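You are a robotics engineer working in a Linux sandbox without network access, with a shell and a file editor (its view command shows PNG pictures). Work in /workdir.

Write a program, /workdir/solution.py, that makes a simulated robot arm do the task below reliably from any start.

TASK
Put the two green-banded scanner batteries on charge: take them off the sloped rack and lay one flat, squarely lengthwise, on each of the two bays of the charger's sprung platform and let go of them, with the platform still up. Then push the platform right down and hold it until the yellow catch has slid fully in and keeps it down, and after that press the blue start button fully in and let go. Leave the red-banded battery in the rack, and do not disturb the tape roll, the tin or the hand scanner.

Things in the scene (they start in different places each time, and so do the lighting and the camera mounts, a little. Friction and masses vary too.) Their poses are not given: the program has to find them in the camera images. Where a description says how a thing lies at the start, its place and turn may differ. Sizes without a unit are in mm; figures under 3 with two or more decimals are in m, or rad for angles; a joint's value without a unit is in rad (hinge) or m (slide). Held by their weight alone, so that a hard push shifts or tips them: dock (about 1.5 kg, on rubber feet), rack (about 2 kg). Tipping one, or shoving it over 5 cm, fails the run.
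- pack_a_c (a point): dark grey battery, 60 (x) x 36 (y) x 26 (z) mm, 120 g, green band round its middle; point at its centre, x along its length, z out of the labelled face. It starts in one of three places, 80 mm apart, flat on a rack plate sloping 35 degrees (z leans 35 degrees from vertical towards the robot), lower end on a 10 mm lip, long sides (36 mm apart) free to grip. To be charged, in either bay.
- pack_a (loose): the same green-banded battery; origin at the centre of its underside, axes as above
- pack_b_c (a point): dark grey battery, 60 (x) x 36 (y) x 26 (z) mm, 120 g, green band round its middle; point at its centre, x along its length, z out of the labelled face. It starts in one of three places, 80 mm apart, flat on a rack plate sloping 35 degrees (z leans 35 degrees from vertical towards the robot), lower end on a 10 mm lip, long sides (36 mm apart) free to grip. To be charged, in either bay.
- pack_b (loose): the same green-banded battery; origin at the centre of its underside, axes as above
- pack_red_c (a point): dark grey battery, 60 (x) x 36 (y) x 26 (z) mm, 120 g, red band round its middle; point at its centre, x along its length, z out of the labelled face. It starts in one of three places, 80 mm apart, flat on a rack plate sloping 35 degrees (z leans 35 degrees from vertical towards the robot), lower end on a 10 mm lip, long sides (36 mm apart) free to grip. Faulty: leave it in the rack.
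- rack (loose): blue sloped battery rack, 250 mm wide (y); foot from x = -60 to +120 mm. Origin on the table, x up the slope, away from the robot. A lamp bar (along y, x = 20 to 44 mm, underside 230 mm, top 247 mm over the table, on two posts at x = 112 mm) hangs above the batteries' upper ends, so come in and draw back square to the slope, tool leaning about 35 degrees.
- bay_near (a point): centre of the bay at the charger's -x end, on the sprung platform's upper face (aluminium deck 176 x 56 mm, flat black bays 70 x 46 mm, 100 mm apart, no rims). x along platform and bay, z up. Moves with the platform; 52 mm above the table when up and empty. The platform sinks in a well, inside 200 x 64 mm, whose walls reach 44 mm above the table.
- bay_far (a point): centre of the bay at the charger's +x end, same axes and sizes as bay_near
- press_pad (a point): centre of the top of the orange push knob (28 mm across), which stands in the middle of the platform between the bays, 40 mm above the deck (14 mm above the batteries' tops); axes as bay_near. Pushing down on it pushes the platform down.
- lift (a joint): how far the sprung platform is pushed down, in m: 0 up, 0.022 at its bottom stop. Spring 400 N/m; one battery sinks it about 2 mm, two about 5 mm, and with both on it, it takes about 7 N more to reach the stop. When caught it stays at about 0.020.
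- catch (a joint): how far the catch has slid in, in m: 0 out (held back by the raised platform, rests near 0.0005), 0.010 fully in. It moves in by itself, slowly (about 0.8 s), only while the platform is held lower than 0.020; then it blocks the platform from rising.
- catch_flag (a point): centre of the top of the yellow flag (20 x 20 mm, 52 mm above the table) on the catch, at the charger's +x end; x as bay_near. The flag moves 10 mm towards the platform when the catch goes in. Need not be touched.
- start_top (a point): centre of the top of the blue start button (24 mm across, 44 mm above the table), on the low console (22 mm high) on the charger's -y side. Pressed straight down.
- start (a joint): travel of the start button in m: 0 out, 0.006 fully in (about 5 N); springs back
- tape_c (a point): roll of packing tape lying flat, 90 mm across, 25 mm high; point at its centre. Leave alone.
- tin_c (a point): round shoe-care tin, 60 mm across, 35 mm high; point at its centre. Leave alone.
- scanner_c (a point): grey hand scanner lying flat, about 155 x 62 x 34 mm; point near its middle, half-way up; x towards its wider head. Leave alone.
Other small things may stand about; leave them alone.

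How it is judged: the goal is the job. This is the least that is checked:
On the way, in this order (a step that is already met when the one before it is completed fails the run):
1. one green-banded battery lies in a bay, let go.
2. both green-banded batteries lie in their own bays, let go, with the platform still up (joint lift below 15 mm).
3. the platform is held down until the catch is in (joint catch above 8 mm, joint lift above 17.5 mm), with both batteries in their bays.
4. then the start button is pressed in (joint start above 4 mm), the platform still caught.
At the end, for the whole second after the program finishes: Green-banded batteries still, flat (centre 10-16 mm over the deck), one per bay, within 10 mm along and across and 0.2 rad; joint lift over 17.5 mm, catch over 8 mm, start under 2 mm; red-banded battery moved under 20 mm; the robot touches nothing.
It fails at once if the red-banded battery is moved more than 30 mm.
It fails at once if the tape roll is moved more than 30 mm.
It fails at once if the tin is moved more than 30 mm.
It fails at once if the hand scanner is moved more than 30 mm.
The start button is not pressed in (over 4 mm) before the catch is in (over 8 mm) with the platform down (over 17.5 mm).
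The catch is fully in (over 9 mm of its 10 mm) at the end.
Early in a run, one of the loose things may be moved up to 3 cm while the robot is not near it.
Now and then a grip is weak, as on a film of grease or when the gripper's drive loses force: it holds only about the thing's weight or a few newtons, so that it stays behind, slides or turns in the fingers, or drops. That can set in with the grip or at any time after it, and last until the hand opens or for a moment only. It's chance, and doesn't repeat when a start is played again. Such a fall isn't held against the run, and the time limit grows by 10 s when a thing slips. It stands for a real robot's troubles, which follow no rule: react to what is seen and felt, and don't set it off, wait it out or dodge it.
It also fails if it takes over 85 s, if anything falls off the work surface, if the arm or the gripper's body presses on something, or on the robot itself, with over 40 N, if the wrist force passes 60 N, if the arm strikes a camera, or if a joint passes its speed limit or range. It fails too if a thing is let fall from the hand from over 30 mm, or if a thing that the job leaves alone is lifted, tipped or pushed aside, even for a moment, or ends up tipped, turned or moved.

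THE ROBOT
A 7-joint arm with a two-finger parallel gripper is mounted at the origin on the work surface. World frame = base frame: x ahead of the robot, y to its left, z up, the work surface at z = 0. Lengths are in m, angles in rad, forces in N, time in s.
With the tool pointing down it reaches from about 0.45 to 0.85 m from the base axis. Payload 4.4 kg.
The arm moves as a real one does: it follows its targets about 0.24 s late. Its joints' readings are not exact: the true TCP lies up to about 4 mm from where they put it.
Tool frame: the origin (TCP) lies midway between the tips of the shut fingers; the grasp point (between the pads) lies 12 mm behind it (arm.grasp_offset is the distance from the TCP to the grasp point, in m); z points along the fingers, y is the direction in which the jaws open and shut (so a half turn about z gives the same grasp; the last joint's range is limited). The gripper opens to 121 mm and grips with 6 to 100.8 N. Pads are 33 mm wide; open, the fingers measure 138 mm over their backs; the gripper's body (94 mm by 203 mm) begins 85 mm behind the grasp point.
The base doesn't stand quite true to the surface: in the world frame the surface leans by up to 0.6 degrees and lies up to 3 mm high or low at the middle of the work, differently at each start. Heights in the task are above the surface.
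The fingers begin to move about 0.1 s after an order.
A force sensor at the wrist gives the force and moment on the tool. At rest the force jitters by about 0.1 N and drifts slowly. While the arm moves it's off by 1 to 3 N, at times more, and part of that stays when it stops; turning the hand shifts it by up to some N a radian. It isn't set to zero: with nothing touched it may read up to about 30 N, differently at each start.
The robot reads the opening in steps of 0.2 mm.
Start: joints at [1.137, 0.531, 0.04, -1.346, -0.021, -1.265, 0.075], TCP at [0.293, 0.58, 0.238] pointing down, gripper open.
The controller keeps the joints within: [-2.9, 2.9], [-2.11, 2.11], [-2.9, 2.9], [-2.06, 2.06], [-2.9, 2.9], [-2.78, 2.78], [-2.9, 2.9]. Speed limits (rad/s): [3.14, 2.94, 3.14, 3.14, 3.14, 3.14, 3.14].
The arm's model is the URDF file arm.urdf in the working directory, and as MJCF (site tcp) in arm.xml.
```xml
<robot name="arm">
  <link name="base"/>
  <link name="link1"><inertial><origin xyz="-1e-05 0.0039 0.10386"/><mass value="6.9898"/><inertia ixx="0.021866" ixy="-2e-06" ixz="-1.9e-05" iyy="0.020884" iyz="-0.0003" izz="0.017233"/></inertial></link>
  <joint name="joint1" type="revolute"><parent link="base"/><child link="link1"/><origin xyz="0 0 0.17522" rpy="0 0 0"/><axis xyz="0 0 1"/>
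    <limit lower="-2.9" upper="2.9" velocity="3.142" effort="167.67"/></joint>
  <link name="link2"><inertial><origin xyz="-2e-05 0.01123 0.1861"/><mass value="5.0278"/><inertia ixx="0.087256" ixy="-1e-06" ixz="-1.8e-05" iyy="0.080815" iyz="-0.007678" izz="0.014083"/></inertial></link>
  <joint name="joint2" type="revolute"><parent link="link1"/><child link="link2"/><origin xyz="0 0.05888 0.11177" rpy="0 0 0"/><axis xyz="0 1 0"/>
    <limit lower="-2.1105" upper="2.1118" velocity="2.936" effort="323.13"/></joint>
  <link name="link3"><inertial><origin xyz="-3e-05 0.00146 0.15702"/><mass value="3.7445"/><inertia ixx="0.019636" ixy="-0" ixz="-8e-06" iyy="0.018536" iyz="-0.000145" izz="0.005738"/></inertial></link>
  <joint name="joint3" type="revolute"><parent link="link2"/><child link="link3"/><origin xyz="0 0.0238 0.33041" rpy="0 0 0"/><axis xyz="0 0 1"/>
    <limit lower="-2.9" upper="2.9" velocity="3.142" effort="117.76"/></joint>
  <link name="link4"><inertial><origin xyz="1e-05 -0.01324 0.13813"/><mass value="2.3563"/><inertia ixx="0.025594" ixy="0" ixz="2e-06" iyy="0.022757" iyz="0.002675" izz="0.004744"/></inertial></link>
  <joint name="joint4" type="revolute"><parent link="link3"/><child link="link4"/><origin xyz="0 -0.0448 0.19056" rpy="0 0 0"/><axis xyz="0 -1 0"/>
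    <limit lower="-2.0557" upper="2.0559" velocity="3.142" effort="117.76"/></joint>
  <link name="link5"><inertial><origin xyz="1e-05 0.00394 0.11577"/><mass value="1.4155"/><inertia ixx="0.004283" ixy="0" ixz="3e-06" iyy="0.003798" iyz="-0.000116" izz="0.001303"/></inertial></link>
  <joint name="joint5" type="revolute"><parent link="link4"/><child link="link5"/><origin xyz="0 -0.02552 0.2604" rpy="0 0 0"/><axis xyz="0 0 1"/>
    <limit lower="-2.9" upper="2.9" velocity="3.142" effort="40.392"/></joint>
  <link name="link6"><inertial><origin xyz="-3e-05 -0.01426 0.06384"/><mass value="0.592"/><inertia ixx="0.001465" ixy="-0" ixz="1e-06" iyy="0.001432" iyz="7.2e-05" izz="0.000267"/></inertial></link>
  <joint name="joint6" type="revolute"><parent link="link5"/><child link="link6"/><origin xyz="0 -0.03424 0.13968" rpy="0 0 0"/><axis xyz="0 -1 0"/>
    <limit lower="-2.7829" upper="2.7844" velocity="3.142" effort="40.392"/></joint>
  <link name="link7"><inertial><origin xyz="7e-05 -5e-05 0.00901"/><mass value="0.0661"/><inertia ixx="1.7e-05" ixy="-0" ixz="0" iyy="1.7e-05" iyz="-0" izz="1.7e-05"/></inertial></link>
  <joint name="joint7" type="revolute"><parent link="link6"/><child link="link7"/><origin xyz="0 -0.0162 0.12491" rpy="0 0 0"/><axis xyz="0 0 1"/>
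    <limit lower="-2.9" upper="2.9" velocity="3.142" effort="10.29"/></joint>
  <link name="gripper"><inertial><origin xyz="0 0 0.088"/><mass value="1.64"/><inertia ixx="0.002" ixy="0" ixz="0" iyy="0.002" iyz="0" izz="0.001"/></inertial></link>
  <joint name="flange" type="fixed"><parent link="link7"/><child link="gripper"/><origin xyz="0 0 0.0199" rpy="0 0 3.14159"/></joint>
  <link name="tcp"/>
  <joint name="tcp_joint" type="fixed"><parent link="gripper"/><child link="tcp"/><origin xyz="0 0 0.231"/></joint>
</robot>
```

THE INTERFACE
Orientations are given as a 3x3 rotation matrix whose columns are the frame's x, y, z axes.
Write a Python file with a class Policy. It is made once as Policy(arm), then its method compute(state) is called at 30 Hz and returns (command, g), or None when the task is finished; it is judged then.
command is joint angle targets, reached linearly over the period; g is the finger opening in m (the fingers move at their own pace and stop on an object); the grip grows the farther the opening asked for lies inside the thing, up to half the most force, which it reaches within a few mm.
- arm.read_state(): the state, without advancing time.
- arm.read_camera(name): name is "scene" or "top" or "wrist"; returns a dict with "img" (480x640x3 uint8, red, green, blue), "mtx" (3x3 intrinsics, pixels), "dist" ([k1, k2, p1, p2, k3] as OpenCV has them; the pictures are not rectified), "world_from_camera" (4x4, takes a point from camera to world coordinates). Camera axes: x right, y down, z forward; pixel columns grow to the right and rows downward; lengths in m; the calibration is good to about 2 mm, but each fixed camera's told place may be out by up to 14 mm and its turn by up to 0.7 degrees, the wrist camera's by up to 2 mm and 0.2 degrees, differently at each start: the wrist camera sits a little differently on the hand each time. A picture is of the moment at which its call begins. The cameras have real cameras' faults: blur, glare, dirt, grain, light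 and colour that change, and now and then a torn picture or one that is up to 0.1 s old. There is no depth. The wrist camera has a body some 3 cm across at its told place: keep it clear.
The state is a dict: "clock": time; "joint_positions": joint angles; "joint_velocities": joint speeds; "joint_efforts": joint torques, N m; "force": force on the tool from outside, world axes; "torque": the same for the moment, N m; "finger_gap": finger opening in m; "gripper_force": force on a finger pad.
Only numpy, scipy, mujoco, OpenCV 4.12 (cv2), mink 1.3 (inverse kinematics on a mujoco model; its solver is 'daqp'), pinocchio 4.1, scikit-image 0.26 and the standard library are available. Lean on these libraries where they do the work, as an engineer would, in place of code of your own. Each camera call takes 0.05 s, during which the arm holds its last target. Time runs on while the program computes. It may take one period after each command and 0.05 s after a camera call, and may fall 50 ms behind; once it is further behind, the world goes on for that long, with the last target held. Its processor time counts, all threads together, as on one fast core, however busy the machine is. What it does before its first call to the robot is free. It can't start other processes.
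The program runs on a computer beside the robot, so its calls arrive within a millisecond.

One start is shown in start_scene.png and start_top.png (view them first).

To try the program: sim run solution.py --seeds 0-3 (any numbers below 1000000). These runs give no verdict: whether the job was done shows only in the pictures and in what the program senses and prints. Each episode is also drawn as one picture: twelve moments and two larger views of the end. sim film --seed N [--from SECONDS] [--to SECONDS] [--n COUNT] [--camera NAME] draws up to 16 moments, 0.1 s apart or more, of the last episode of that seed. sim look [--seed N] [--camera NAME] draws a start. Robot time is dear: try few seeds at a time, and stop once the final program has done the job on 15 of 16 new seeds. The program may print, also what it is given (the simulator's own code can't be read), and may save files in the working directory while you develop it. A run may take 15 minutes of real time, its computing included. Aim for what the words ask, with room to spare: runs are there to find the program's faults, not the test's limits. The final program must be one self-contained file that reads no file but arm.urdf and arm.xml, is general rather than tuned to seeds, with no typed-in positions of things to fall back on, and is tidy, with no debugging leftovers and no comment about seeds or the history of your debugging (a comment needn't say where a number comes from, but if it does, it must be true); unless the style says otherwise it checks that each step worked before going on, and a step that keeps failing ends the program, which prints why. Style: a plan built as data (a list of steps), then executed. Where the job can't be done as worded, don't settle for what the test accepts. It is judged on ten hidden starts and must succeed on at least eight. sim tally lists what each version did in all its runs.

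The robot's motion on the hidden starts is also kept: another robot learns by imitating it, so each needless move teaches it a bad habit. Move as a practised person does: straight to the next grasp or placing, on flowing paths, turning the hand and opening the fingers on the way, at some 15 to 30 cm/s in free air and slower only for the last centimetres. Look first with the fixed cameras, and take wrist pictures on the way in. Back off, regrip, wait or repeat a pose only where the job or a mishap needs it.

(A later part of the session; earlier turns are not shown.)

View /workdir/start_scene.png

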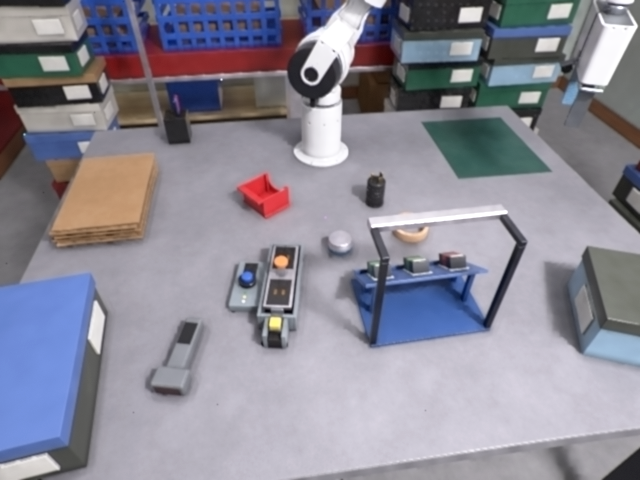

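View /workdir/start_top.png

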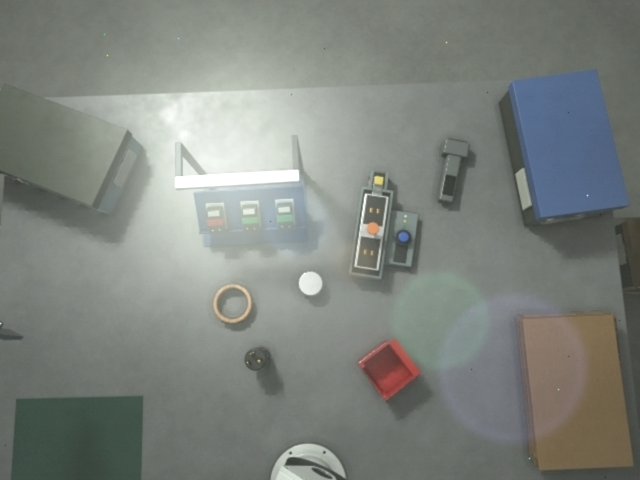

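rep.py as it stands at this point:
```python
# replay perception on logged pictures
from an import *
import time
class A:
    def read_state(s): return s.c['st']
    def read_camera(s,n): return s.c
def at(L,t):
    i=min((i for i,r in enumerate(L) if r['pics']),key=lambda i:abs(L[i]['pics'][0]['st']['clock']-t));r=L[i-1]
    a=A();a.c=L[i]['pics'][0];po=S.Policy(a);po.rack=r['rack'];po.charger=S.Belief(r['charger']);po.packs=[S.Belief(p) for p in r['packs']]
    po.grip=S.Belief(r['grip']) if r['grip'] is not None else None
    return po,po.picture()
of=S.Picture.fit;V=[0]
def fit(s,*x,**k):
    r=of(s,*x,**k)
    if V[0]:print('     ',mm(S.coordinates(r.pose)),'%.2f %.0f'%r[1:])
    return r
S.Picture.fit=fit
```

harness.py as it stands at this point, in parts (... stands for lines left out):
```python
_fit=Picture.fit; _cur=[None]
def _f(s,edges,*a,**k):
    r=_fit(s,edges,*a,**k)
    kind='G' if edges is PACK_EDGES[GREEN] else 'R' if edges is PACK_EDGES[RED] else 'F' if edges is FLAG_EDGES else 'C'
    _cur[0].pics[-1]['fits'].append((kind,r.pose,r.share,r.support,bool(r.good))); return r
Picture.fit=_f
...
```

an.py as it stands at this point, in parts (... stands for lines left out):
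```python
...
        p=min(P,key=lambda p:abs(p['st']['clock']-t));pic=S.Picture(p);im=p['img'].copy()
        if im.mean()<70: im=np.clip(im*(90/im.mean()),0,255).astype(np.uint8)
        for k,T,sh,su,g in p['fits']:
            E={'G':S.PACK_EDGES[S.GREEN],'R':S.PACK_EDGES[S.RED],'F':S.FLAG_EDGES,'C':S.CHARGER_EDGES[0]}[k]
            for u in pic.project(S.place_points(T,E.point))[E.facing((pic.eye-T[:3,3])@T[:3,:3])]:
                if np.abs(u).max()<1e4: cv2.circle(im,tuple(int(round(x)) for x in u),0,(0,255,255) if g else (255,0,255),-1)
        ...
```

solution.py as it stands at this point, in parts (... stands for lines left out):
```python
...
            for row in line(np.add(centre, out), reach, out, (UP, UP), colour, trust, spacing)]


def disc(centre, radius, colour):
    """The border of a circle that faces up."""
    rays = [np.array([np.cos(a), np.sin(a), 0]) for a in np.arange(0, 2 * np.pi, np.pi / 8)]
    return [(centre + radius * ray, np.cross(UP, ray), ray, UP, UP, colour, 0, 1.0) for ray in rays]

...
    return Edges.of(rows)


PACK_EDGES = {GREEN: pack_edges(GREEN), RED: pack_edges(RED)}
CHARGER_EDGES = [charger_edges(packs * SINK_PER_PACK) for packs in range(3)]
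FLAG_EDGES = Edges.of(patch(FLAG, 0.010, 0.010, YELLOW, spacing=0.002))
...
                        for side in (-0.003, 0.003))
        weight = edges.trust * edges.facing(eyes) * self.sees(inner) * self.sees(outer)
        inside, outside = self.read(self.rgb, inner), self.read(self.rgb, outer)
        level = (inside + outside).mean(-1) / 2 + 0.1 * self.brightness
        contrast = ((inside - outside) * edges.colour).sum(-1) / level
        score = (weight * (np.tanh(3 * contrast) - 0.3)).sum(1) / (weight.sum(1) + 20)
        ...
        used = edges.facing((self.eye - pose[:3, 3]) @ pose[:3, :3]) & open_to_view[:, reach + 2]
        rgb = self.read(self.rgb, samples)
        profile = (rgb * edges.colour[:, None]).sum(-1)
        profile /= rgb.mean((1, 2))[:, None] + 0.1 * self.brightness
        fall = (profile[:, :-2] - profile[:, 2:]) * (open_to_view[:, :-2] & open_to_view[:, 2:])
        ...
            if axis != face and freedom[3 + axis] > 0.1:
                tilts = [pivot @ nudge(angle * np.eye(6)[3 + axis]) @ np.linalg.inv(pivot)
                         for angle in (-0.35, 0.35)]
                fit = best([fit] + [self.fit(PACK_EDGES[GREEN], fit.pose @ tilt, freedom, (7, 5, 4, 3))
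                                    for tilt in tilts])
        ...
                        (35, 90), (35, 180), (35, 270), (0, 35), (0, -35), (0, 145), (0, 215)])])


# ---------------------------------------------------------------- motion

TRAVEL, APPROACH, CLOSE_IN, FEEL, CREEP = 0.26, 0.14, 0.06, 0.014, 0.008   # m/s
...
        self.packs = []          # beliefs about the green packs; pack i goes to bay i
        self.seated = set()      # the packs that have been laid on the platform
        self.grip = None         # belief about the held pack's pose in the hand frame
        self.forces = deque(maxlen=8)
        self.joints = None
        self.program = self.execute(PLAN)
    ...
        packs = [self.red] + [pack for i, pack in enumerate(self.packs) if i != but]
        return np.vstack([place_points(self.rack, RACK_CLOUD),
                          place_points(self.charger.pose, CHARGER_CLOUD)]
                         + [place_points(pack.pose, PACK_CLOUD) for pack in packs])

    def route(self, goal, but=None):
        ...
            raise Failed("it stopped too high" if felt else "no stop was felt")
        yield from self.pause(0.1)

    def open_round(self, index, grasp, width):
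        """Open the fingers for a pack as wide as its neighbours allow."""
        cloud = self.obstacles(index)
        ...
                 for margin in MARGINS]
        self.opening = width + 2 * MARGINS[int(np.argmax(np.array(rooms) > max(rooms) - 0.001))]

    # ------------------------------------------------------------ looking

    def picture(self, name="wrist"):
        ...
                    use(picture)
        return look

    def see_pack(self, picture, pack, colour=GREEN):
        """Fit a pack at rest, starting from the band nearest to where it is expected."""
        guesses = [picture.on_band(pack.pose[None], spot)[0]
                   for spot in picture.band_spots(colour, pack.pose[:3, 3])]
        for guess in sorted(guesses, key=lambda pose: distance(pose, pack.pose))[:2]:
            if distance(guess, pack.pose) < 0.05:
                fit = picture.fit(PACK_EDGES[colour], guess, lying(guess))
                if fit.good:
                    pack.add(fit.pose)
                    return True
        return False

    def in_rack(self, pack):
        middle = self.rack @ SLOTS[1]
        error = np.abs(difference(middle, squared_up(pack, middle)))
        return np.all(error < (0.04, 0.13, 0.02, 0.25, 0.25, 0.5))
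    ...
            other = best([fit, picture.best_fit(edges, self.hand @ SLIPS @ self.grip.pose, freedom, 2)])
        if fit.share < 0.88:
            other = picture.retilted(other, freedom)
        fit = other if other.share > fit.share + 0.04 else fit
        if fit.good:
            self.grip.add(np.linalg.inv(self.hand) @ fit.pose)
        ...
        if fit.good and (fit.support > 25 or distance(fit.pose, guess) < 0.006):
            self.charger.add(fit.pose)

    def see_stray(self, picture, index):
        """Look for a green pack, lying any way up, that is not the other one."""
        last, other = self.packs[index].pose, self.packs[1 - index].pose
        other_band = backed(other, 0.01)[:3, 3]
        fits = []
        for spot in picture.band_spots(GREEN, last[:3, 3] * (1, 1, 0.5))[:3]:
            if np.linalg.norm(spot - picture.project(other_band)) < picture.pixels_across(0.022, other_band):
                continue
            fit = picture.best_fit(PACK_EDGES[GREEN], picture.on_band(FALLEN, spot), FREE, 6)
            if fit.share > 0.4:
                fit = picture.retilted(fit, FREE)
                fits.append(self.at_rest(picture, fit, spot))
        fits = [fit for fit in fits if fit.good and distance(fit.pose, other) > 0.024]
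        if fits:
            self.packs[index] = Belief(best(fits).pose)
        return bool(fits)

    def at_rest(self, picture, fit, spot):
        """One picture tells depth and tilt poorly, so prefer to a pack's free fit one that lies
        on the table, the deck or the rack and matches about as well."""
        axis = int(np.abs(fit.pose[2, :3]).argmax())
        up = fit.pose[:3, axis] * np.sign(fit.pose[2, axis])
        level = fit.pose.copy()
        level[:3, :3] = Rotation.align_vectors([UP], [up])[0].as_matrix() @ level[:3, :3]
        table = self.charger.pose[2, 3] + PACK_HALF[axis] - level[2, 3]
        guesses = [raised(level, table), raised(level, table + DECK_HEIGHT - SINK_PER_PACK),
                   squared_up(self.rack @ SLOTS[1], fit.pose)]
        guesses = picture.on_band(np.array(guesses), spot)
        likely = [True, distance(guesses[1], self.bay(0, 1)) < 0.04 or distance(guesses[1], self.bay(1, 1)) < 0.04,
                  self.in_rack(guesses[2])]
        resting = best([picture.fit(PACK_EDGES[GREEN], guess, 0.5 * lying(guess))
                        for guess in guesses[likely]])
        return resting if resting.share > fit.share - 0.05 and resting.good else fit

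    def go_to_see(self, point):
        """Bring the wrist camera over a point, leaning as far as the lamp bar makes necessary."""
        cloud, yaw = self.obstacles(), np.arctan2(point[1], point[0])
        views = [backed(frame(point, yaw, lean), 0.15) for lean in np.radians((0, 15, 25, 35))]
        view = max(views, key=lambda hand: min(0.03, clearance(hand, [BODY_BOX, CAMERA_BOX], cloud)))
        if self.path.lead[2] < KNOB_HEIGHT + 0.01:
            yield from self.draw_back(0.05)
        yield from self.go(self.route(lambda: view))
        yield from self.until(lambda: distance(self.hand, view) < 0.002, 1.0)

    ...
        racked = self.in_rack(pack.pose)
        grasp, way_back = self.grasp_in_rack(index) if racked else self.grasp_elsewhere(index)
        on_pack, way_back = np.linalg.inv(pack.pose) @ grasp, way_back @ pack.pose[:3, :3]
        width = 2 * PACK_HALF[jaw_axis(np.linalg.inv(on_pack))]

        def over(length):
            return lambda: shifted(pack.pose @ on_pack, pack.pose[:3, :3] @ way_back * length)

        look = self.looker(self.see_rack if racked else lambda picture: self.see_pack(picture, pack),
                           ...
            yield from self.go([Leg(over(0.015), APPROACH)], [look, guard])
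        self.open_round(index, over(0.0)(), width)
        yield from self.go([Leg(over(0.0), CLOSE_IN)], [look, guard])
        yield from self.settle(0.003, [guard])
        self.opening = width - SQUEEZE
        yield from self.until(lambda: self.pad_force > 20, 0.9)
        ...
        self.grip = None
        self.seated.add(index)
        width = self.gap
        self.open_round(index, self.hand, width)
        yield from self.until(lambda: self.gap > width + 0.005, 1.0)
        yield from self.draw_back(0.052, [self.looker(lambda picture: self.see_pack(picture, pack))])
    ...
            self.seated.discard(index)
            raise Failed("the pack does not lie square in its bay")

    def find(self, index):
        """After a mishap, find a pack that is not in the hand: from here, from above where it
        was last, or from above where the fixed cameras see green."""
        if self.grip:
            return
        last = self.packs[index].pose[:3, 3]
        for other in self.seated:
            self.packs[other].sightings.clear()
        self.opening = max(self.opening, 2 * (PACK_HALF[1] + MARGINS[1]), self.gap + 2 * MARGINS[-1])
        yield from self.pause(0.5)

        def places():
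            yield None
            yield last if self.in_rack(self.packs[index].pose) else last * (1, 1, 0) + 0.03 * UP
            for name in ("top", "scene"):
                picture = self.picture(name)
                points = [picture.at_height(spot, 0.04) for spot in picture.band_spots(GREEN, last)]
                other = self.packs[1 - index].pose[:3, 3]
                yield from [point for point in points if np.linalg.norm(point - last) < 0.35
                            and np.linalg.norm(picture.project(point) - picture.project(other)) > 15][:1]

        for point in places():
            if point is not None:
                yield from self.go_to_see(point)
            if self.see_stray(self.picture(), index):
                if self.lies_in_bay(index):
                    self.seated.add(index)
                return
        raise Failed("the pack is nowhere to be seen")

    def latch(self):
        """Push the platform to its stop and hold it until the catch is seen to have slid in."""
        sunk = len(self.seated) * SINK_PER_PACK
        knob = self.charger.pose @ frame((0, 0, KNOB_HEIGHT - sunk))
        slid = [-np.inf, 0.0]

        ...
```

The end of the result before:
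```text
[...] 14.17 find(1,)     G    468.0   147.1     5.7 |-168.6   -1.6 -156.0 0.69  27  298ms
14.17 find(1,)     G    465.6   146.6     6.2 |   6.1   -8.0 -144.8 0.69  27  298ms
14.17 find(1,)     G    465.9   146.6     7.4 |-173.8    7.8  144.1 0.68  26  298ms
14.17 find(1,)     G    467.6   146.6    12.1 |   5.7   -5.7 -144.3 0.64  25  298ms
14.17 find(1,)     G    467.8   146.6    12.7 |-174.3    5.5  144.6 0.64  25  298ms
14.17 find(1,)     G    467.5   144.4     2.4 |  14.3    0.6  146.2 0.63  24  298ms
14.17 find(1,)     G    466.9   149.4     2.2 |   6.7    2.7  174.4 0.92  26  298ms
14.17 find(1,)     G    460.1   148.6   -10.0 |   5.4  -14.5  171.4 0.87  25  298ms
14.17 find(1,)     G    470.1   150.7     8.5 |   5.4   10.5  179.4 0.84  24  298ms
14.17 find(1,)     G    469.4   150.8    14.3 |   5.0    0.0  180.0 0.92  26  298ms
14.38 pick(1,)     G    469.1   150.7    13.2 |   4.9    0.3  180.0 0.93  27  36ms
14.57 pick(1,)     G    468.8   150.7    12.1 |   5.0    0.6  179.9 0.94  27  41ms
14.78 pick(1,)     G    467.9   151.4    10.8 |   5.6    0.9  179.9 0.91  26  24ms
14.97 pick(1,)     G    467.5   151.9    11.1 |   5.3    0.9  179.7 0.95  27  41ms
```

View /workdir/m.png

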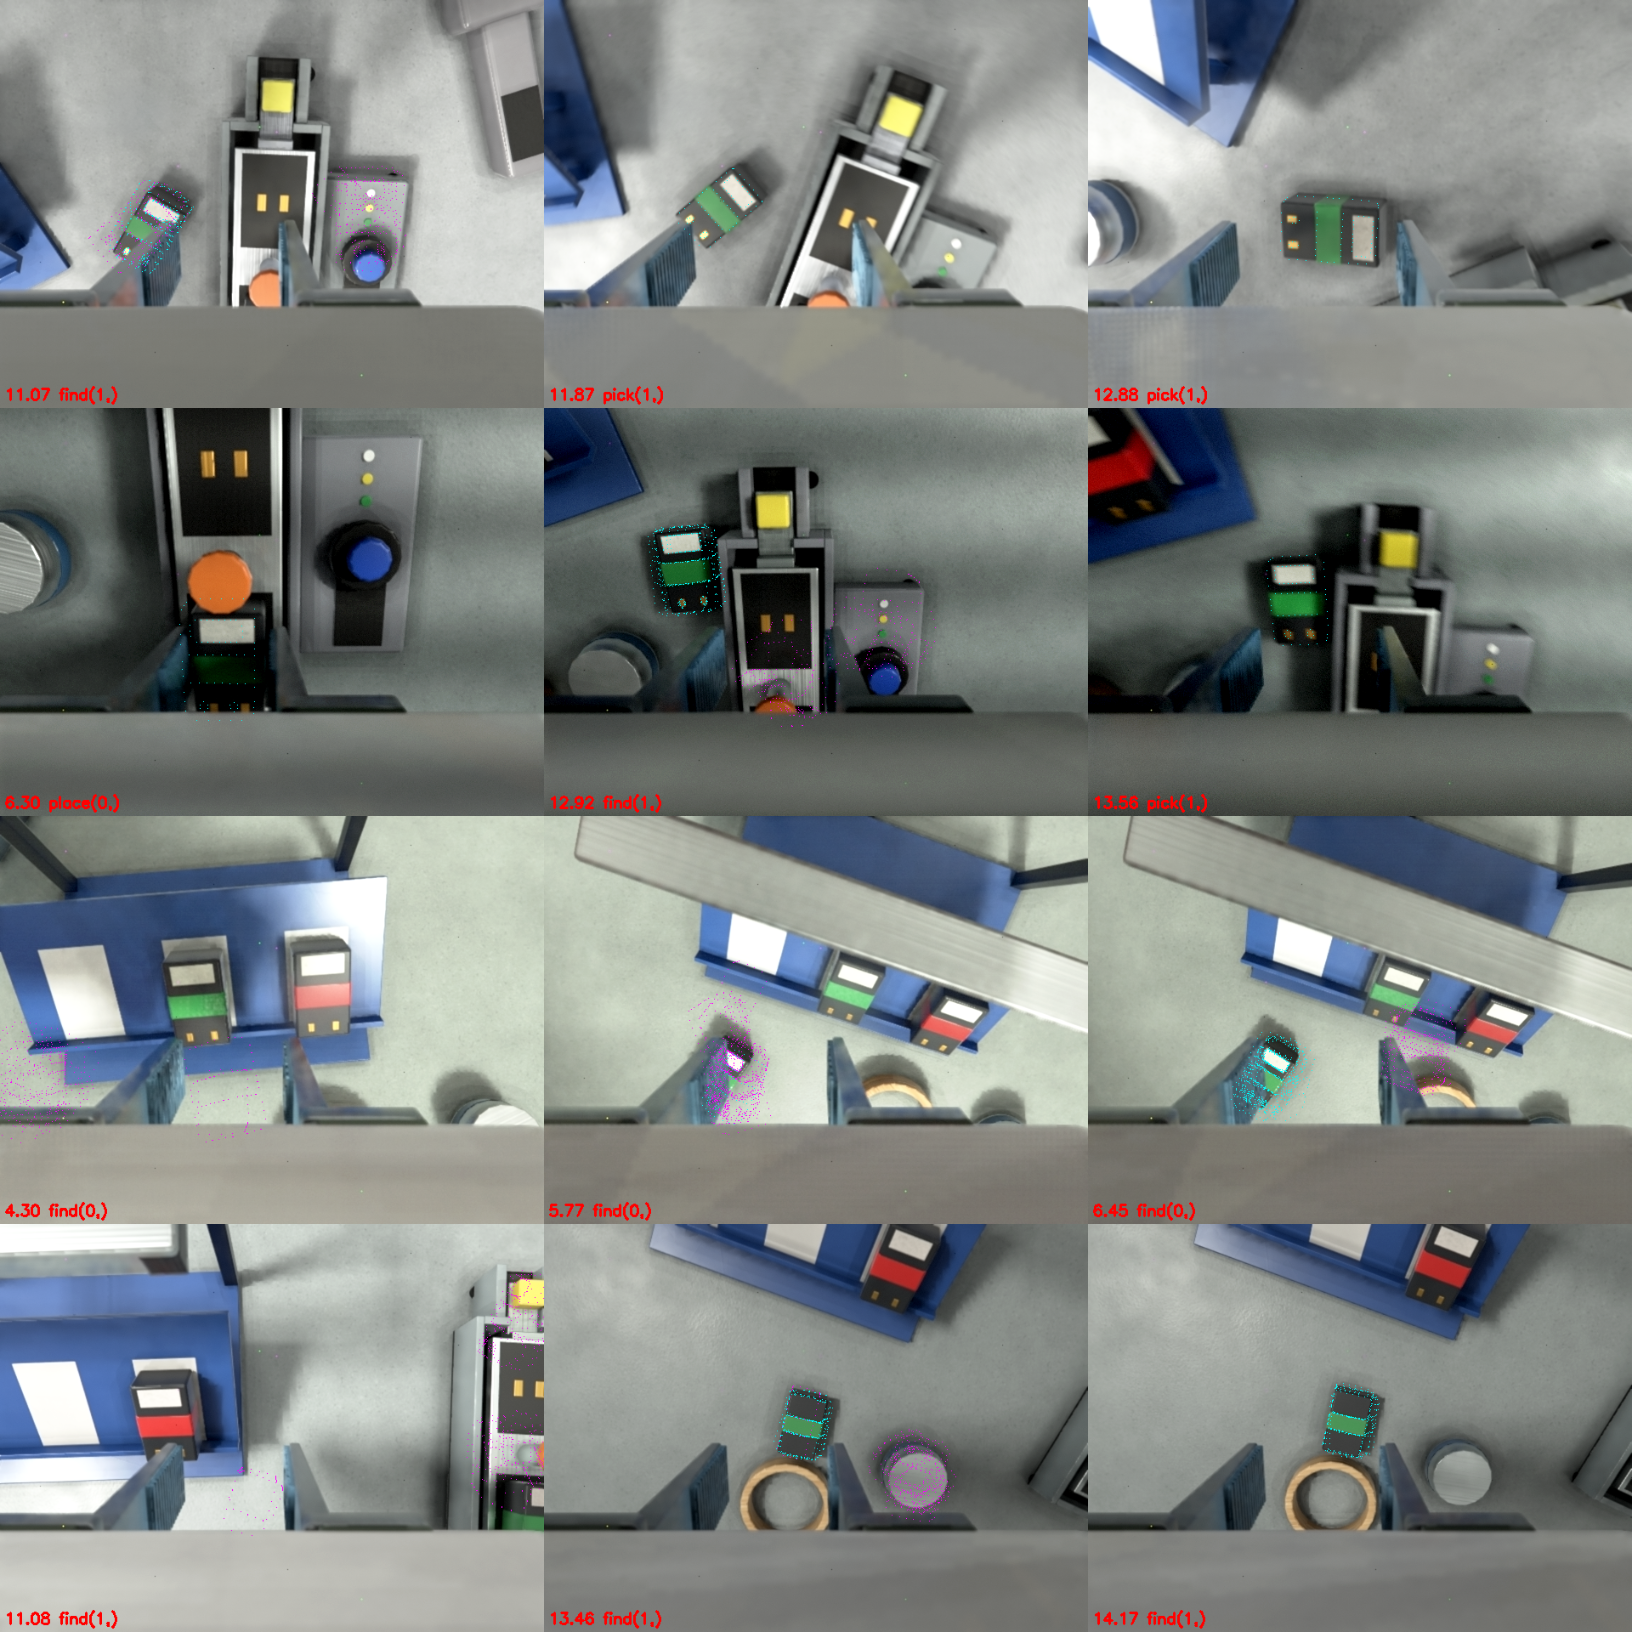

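```bash
cd /workdir; python - <<'E'
s=open('solution.py').read()
def rep(a,b):
    global s
    assert s.count(a)==1,(s.count(a),a); s=s.replace(a,b)
def between(a,b,new):
    global s
    i=s.index(a); j=s.index(b,i); s=s[:i]+new+s[j:]
between("    def see_pack(","    def in_rack(",'''    def see_pack(self, picture, pack, colour=GREEN):
        """Fit a pack at rest: where it is expected, or else on a band seen near there."""
        edges, freedom = PACK_EDGES[colour], lying(pack.pose)
        fit = picture.fit(edges, pack.pose, freedom)
        if fit.share < 0.8 or not fit.good:
            guesses = [picture.on_band(pack.pose[None], spot)[0]
                       for spot in picture.band_spots(colour, pack.pose[:3, 3])]
            fit = best([fit] + [picture.fit(edges, guess, freedom) for guess in guesses
                                if distance(guess, pack.pose) < 0.05][:2])
        if fit.good:
            pack.add(fit.pose)
        return fit.good

''')
rep("other.share > fit.share + 0.04","other.share > fit.share + 0.08")
between("    def see_stray(","    def go_to_see(",'''    def see_stray(self, picture, index):
        """Look for a green pack, lying any way up, that is not the other one."""
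        last, other = self.packs[index].pose, self.packs[1 - index].pose
        other_band = backed(other, 0.01)[:3, 3]
        apart = picture.pixels_across(0.022, other_band)
        fits = [self.stray_at(picture, spot)
                for spot in picture.band_spots(GREEN, last[:3, 3] * (1, 1, 0.5))[:3]
                if np.linalg.norm(spot - picture.project(other_band)) > apart]
        fits = [fit for fit in fits if fit.good and distance(fit.pose, other) > 0.024]
        if fits:
            self.packs[index] = Belief(best(fits).pose)
        return bool(fits)

    def stray_at(self, picture, spot):
        """Fit a pack to a green spot. One picture tells depth and tilt poorly, so a pack is
        taken to lie on the table, the deck or the rack unless it clearly leans on something."""
        edges, table = PACK_EDGES[GREEN], self.charger.pose[2, 3]
        on_table = picture.on_band(frame((0, 0, table)) @ ON_A_FACE, spot)
        on_deck = picture.on_band(frame((0, 0, table + DECK_HEIGHT - SINK_PER_PACK)) @ ON_A_FACE, spot)
        on_rack = picture.on_band(self.rack @ SLOTS[1] @ np.array(HALF_TURNS), spot)
        guesses = list(picture.likeliest(edges, on_table, 4))
        if np.all(np.abs(difference(self.charger.pose, on_deck[0])[:2]) < (0.1, 0.035)):
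            guesses += list(picture.likeliest(edges, on_deck, 3))
        guesses += [guess for guess in on_rack if self.in_rack(guess)]
        resting = best([picture.fit(edges, guess, 0.6 * lying(guess)) for guess in guesses])
        if not 0.3 < resting.share < 0.85:
            return resting
        leaning = picture.retilted(picture.best_fit(edges, picture.on_band(LEANING, spot), FREE, 5), FREE)
        above_table = place_points(leaning.pose, PACK_CORNERS)[:, 2].min() > table - 0.006
        return leaning if above_table and leaning.merit > 1.25 * resting.merit else resting

    def see_bystanders(self, picture, pack):
        """Note the tape roll and the tin if they stand near a fallen pack."""
        picture.hide(place_points(pack, PACK_CORNERS))
        table = frame((*pack[:2, 3], self.charger.pose[2, 3]))
        self.bystanders = []
        for edges, cloud in BYSTANDERS:
            fit = picture.best_fit(edges, table @ BYSTANDER_SHIFTS, STANDING, 2)
            if fit.good:
                self.bystanders.append(place_points(fit.pose, cloud))

''')
rep('''                         + [place_points(pack.pose, PACK_CLOUD) for pack in packs])''','''                         + [place_points(pack.pose, PACK_CLOUD) for pack in packs] + self.bystanders)''')
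rep("        self.forces = deque","        self.bystanders = []     # point clouds of things near a fallen pack\n        self.forces = deque")
rep('''def disc(centre, radius, colour):
    """The border of a circle that faces up."""
    rays = [np.array([np.cos(a), np.sin(a), 0]) for a in np.arange(0, 2 * np.pi, np.pi / 8)]''','''def disc(centre, radius, colour, count=16):
    """The border of a circle that faces up."""
    rays = [np.array([np.cos(a), np.sin(a), 0]) for a in np.arange(count) * 2 * np.pi / count]''')
rep('''PACK_EDGES = {''','''def round_thing(radius, height, colour):
    """The rim of an upright cylinder, and a cloud of points that fills it."""
    cloud = box_points((-radius, -radius, 0), (radius, radius, height), 0.006)
    return (Edges.of(disc(height * UP, radius, colour, 48)),
            cloud[np.linalg.norm(cloud[:, :2], axis=1) < radius + 0.002])


BYSTANDERS = [round_thing(0.045, 0.025, ORANGE), round_thing(0.030, 0.035, LIGHT)]   # tape, tin
PACK_EDGES = {''')
between("FALLEN = ","# ---------------------------------------------------------------- motion",'''BYSTANDER_SHIFTS = np.array([frame((x, y, 0)) for x, y in
                             itertools.product(np.arange(-0.11, 0.111, 0.005), repeat=2)])
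YAWS = np.radians(np.arange(0, 360, 12))
ON_A_FACE = np.array([frame((0, 0, PACK_HALF[axis]), yaw, *np.radians((pitch, roll))) for yaw in YAWS
                      for axis, pitch, roll in ((2, 0, 0), (2, 0, 180), (1, 0, 90), (1, 0, 270),
                                                (0, 90, 0), (0, -90, 0))])
LEANING = np.array([frame((0, 0, height), yaw, *np.radians(tilt)) for yaw in YAWS
                    for height in (0.03, 0.07)
                    for tilt in ((0, 0), (0, 180), (35, 0), (-35, 0), (35, 90), (35, 180), (35, 270),
                                 (0, 35), (0, -35), (0, 90), (0, 145), (0, 215))])


''')
rep("views = [backed(frame(point, yaw, lean), 0.15) for lean in np.radians((0, 15, 25, 35))]",
    "views = [frame(point, yaw, lean) @ frame((-0.04, 0, 0.15)) for lean in np.radians((-10, 0, 15, 25))]")
rep('''        view = max(views, key=lambda hand: min(0.03, clearance(hand, [BODY_BOX, CAMERA_BOX], cloud)))''',
'''        view = max(views, key=lambda hand: min(0.05, clearance(hand, [BODY_BOX, CAMERA_BOX], cloud)))''')
between("    def open_round(","    # ------------------------------------------------------------ looking",'''    def open_round(self, grasp, width, margins, cloud):
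        """Open the fingers for a pack, by the widest margin that its neighbours allow."""
        rooms = np.array([min(0.005, clearance(grasp, finger_boxes(width + 2 * margin), cloud))
                          for margin in margins])
        self.opening = width + 2 * margins[int(np.argmax(rooms > rooms.max() - 0.001))]

''')
rep("self.open_round(index, self.hand, width)","self.open_round(self.hand, width, MARGINS, self.obstacles(index))")
between("        def over(length):\n            return lambda: shifted(pack.pose @ on_pack","        yield from self.settle(0.003, [guard])",'''        margins, slow_from = (MARGINS, 0.015) if racked else (MARGINS[2:], 0.045)

        def over(length):
            def goal():
                hand = shifted(pack.pose @ on_pack, pack.pose[:3, :3] @ way_back * length)
                tips = place_points(hand, box_points((-0.014, -width / 2 - 0.014, 0), (0.014, width / 2 + 0.014, 0)))
                return raised(hand, max(0.0, self.charger.pose[2, 3] + 0.005 - tips[:, 2].min()))
            return goal

        def see(picture):
            if racked:
                self.see_rack(picture)
            else:
                self.see_pack(picture, pack)
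            if pack.sightings:
                self.open_round(over(0.0)(), width, margins, self.obstacles(index))

        look = self.looker(see, when=lambda: distance(self.hand, grasp) < 0.25)
        self.opening = width + 2 * margins[0]
        if np.any(np.abs(difference(grasp, self.path.head)) > (0.012, 0.006, 0.09, 0.15, 0.15, 0.15)):
            if distance(self.path.head, grasp) < 0.04:
                yield from self.draw_back(0.05)
            yield from self.go(self.route(over(0.085), index), [look])
        if not (yield from self.until(lambda: pack.sightings, 1.2, [look])):
            raise Failed("the pack is not where it was expected")
        guard = self.bump_guard(12.0)
        if distance(self.path.head, over(0.0)()) > slow_from:
            yield from self.go([Leg(over(slow_from), APPROACH)], [guard, look])
        yield from self.go([Leg(over(0.0), CLOSE_IN)], [guard, look])
''')
rep('''        width = 2 * PACK_HALF[jaw_axis(np.linalg.inv(on_pack))]

''','''        width = 2 * PACK_HALF[jaw_axis(np.linalg.inv(on_pack))]
''')
between("    def find(","    def latch(",'''    def find(self, index):
        """After a mishap, find a pack that is not in the hand and see how it lies."""
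        if self.grip:
            return
        for other in self.seated:
            self.packs[other].sightings.clear()
        self.opening = max(self.opening, 2 * (PACK_HALF[1] + MARGINS[1]), self.gap + 2 * MARGINS[-1])
        yield from self.pause(0.5)
        places = self.places_to_look(index)
        while not self.see_stray(picture := self.picture(), index):
            if (point := next(places, None)) is None:
                raise Failed("the pack is nowhere to be seen")
            yield from self.go_to_see(point)
        pack = self.packs[index].pose
        if self.lies_in_bay(index):
            self.packs[index].add(pack)
            self.seated.add(index)
        elif not self.in_rack(pack):
            if not picture.sees(picture.project(place_points(pack, 1.5 * PACK_CORNERS))[None]).all():
                yield from self.go_to_see(pack[:3, 3])
                self.see_stray(picture := self.picture(), index)
            self.see_bystanders(picture, self.packs[index].pose)

    def places_to_look(self, index):
        """Below where a lost pack was last, then where the fixed cameras see green."""
        last, other = self.packs[index].pose[:3, 3], self.packs[1 - index].pose[:3, 3]
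        yield last * (1, 1, 0) + 0.03 * UP
        for name in ("top", "scene"):
            picture = self.picture(name)
            points = [picture.at_height(spot, 0.03) for spot in picture.band_spots(GREEN, last)
                      if np.linalg.norm(spot - picture.project(other)) > 15]
            yield from [point for point in points if np.linalg.norm(point - last) < 0.35][:1]

''')
rep('''        while not self.see_stray(picture := self.picture(), index):
            if (point := next(places, None)) is None:
                raise Failed("the pack is nowhere to be seen")
            yield from self.go_to_see(point)
''','''        while not self.see_stray(picture := self.picture(), index):
            if (point := next(places, None)) is None:
                raise Failed("the pack is nowhere to be seen")
            yield from self.go_to_see(point)
''')
open('solution.py','w').write(s)
h=open('harness.py').read().replace("if edges is FLAG_EDGES else 'C'","if edges is FLAG_EDGES else 'T' if edges is BYSTANDERS[0][0] else 'N' if edges is BYSTANDERS[1][0] else 'C'")
open('harness.py','w').write(h)
h=open('an.py').read().replace("'F':S.FLAG_EDGES,","'F':S.FLAG_EDGES,'T':S.BYSTANDERS[0][0],'N':S.BYSTANDERS[1][0],")
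open('an.py','w').write(h)
E
cat > t3.py <<'E'
from rep import *
for f,ts,i in [('rb_7276',(10.87,16.23),1),('rc_2076',(11.07,11.87,12.88),1),('rc_2522',(7.27,),0),('rc_2522',(12.92,),1),('rc_4843',(5.77,6.45,7.3),0),('rc_1547',(11.08,13.46,14.17),1)]:
  L=read(f'data/{f}.pkl')
  for t in ts:
    po,p=at(L,t);t0=time.process_time();ok=po.see_stray(p,i);print(f,t,ok,mm(S.coordinates(po.packs[i].pose)),'%.0fms'%(1e3*(time.process_time()-t0)))
    V[0]=1;po.see_bystanders(p,po.packs[i].pose);V[0]=0
E
OMP_NUM_THREADS=1 python t3.py
cat > t4.py <<'E'
from rep import *
import glob,re,importlib
src=open('solution.py').read()
for gam,fl in [(1.5,.1),(1.5,.03),(1.25,.1),(1.25,.04)]:
  ns={'__file__':'solution.py'};exec(src.replace('** 1.5 ',f'** {gam} ').replace('+ 0.1 * self.brightness',f'+ {fl} * self.brightness'),ns)
  out=[]
  for f in sorted(glob.glob('data/r[bc]_*')):
    L=read(f);R=[]
    for r in L:
      if r['cur']=='place(0,)' and r['pics'] and r['grip'] is not None:
        p=r['pics'][0];P=ns['Picture'](p);H=fk(p['st']['joint_positions'])@S.HAND_FROM_TOOL
        for b in S.PALM_BOX,*S.finger_boxes(p['st']['finger_gap']):P.hide(S.place_points(H,S.box_points(*b)))
        R.append(P.fit(ns['PACK_EDGES'][S.GREEN],H@r['grip'],S.IN_FINGERS,(7,4,3)).share)
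    out.append(np.mean(R) if R else 0)
  print(gam,fl,np.array(out).round(2))
E
OMP_NUM_THREADS=1 python t4.py
```

```text
rb_7276 10.87 True   691.8    88.2    80.0 |  12.2   34.9   -1.4 133ms
        584.1   196.2     2.7 |  -0.0    0.0    0.0 0.54 4
        584.8   193.4     2.7 |  -0.0    0.0    0.0 0.51 4
        697.8   132.5     3.1 |  -0.0    0.0    0.0 0.55 13
        704.8   135.9     2.7 |  -0.0    0.0    0.0 0.38 10
rb_7276 16.23 True   635.5  -232.5    63.5 | -12.6    0.1   -0.1 384ms
        521.7  -284.4     1.3 |  -0.0    0.0    0.0 0.60 3
        522.0  -283.8     1.3 |  -0.0    0.0    0.0 0.40 2
        590.6  -222.5     0.6 |   0.0   -0.0   -0.0 0.56 10
        588.0  -222.0     0.6 |   0.0   -0.0   -0.0 0.55 10
rc_2076 11.07 False   595.0  -126.1   129.9 |   1.5   12.5    0.2 235ms
        523.1   -27.5    -0.4 |  -0.0   -0.0    0.0 0.69 4
        524.1   -30.9    -0.4 |  -0.0   -0.0    0.0 0.89 4
        546.5  -200.3    -0.5 |   0.0    0.0   -0.0 0.53 8
        548.5  -190.9    -0.4 |  -0.0    0.0   -0.0 0.54 10
rc_2076 11.87 True   595.7  -110.0    12.1 | -39.4    0.2    0.1 83ms
        520.5   -18.2    -0.4 |  -0.0   -0.0    0.0 0.27 4
        505.5  -215.4    -0.4 |   0.0   -0.0    0.0 0.95 5
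        545.6  -202.3    -0.4 |   0.0    0.0   -0.0 0.51 9
        628.6  -215.8     0.2 |  -0.0   -0.0   -0.0 0.34 14
rc_2076 12.88 True   595.8  -111.8    12.3 | -38.9    0.0    0.1 41ms
        595.8  -211.8    -0.4 |   0.0    0.0    0.0 0.00 0
        520.8  -196.8    -0.4 |   0.0    0.0    0.0 0.00 0
        697.0  -219.4    -0.3 |  -0.0    0.0    0.0 0.55 8
        699.4  -219.8    -0.3 |  -0.0    0.0    0.0 0.53 7
rc_2522 7.27 True   416.7   -98.8    67.8 |  -9.3    3.0    2.1 613ms
        306.7    -8.8     0.6 |   0.0    0.0    0.0 0.00 0
        306.7   -13.8     0.6 |   0.0    0.0    0.0 0.00 0
        335.3   -50.2     0.5 |   0.0   -0.0   -0.0 0.54 8
        325.9  -104.7     0.6 |  -0.0    0.0    0.0 0.62 8
rc_2522 12.92 True   550.7   -53.6    15.6 |  -3.0   -0.1   -1.0 420ms
        661.0    31.3     0.8 |  -0.0   -0.0    0.0 0.57 7
        661.9    21.1     0.7 |   0.0    0.0   -0.0 0.49 7
        475.0    27.7     0.5 |   0.0   -0.0   -0.0 0.56 16
        475.0    27.4     0.5 |   0.0    0.0   -0.0 0.58 17
rc_4843 5.77 False   510.0   271.3   120.9 |   7.6   32.3   -0.9 313ms
        478.3   173.2     0.0 |  -0.0    0.0   -0.0 0.23 6
        479.9   165.1     0.0 |  -0.0    0.0   -0.0 0.30 7
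        489.0   293.0     0.2 |  -0.0   -0.0   -0.0 0.37 9
        489.5   216.8    -0.1 |   0.0    0.0    0.0 0.30 9
rc_4843 6.45 True   423.4   292.4    31.1 |   1.7    5.9  -15.8 339ms
        378.4   202.4     0.0 |   0.0    0.0    0.0 0.00 0
        353.4   297.4     0.0 |   0.0    0.0    0.0 0.00 0
        504.0   197.7     0.1 |  -0.0    0.0   -0.0 0.29 11
        505.1   195.0    -0.1 |   0.0    0.0    0.0 0.34 11
rc_4843 7.3 True   412.6   301.7    11.8 |  -7.3    0.3   -0.1 193ms
        302.6   191.7     0.0 |   0.0    0.0    0.0 0.00 0
        312.6   226.7     0.0 |   0.0    0.0    0.0 0.00 0
        483.1   212.4     0.2 |  -0.0   -0.0   -0.0 0.30 14
        481.5   221.5     0.1 |  -0.0   -0.0   -0.0 0.19 9
rc_1547 11.08 False   585.6   137.4   133.5 |  -1.4   27.9   -0.3 531ms
        625.2   138.2     1.6 |  -0.0    0.0   -0.0 0.39 12
        625.3   138.2     1.6 |  -0.0    0.0   -0.0 0.38 12
        614.4   136.8     1.4 |   0.0   -0.0   -0.0 0.56 16
        640.2   230.3     1.7 |  -0.0    0.0    0.0 0.26 11
rc_1547 13.46 True   469.4   150.6    14.2 |-175.0   -0.1 -180.0 216ms
        386.0   140.0     1.0 |   0.0    0.0   -0.0 0.98 21
        386.0   140.0     1.0 |   0.0    0.0   -0.0 0.98 21
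        402.8   134.2     1.6 |  -0.0   -0.0    0.0 0.52 13
        392.7   140.5     1.4 |   0.0    0.0   -0.0 0.61 18
rc_1547 14.17 True   469.3   150.8    14.2 |   5.4    0.1  180.0 95ms
        385.7   140.2     0.7 |   0.0    0.0   -0.0 0.97 24
        385.7   140.2     0.7 |   0.0    0.0   -0.0 0.97 24
        402.9   134.4     2.1 |  -0.0   -0.0    0.0 0.55 20
        402.9   134.4     2.1 |  -0.0   -0.0    0.0 0.55 20
1.5 0.1 [0.9  0.78 0.87 0.97 0.88 0.88 0.74 0.96 0.96 0.79 0.85 0.97]
1.5 0.03 [0.9  0.78 0.87 0.97 0.88 0.88 0.75 0.96 0.96 0.79 0.85 0.97]
1.25 0.1 [0.91 0.79 0.9  0.97 0.89 0.89 0.76 0.97 0.96 0.8  0.87 0.97]
1.25 0.04 [0.91 0.79 0.9  0.97 0.89 0.89 0.75 0.97 0.96 0.8  0.87 0.97]
```

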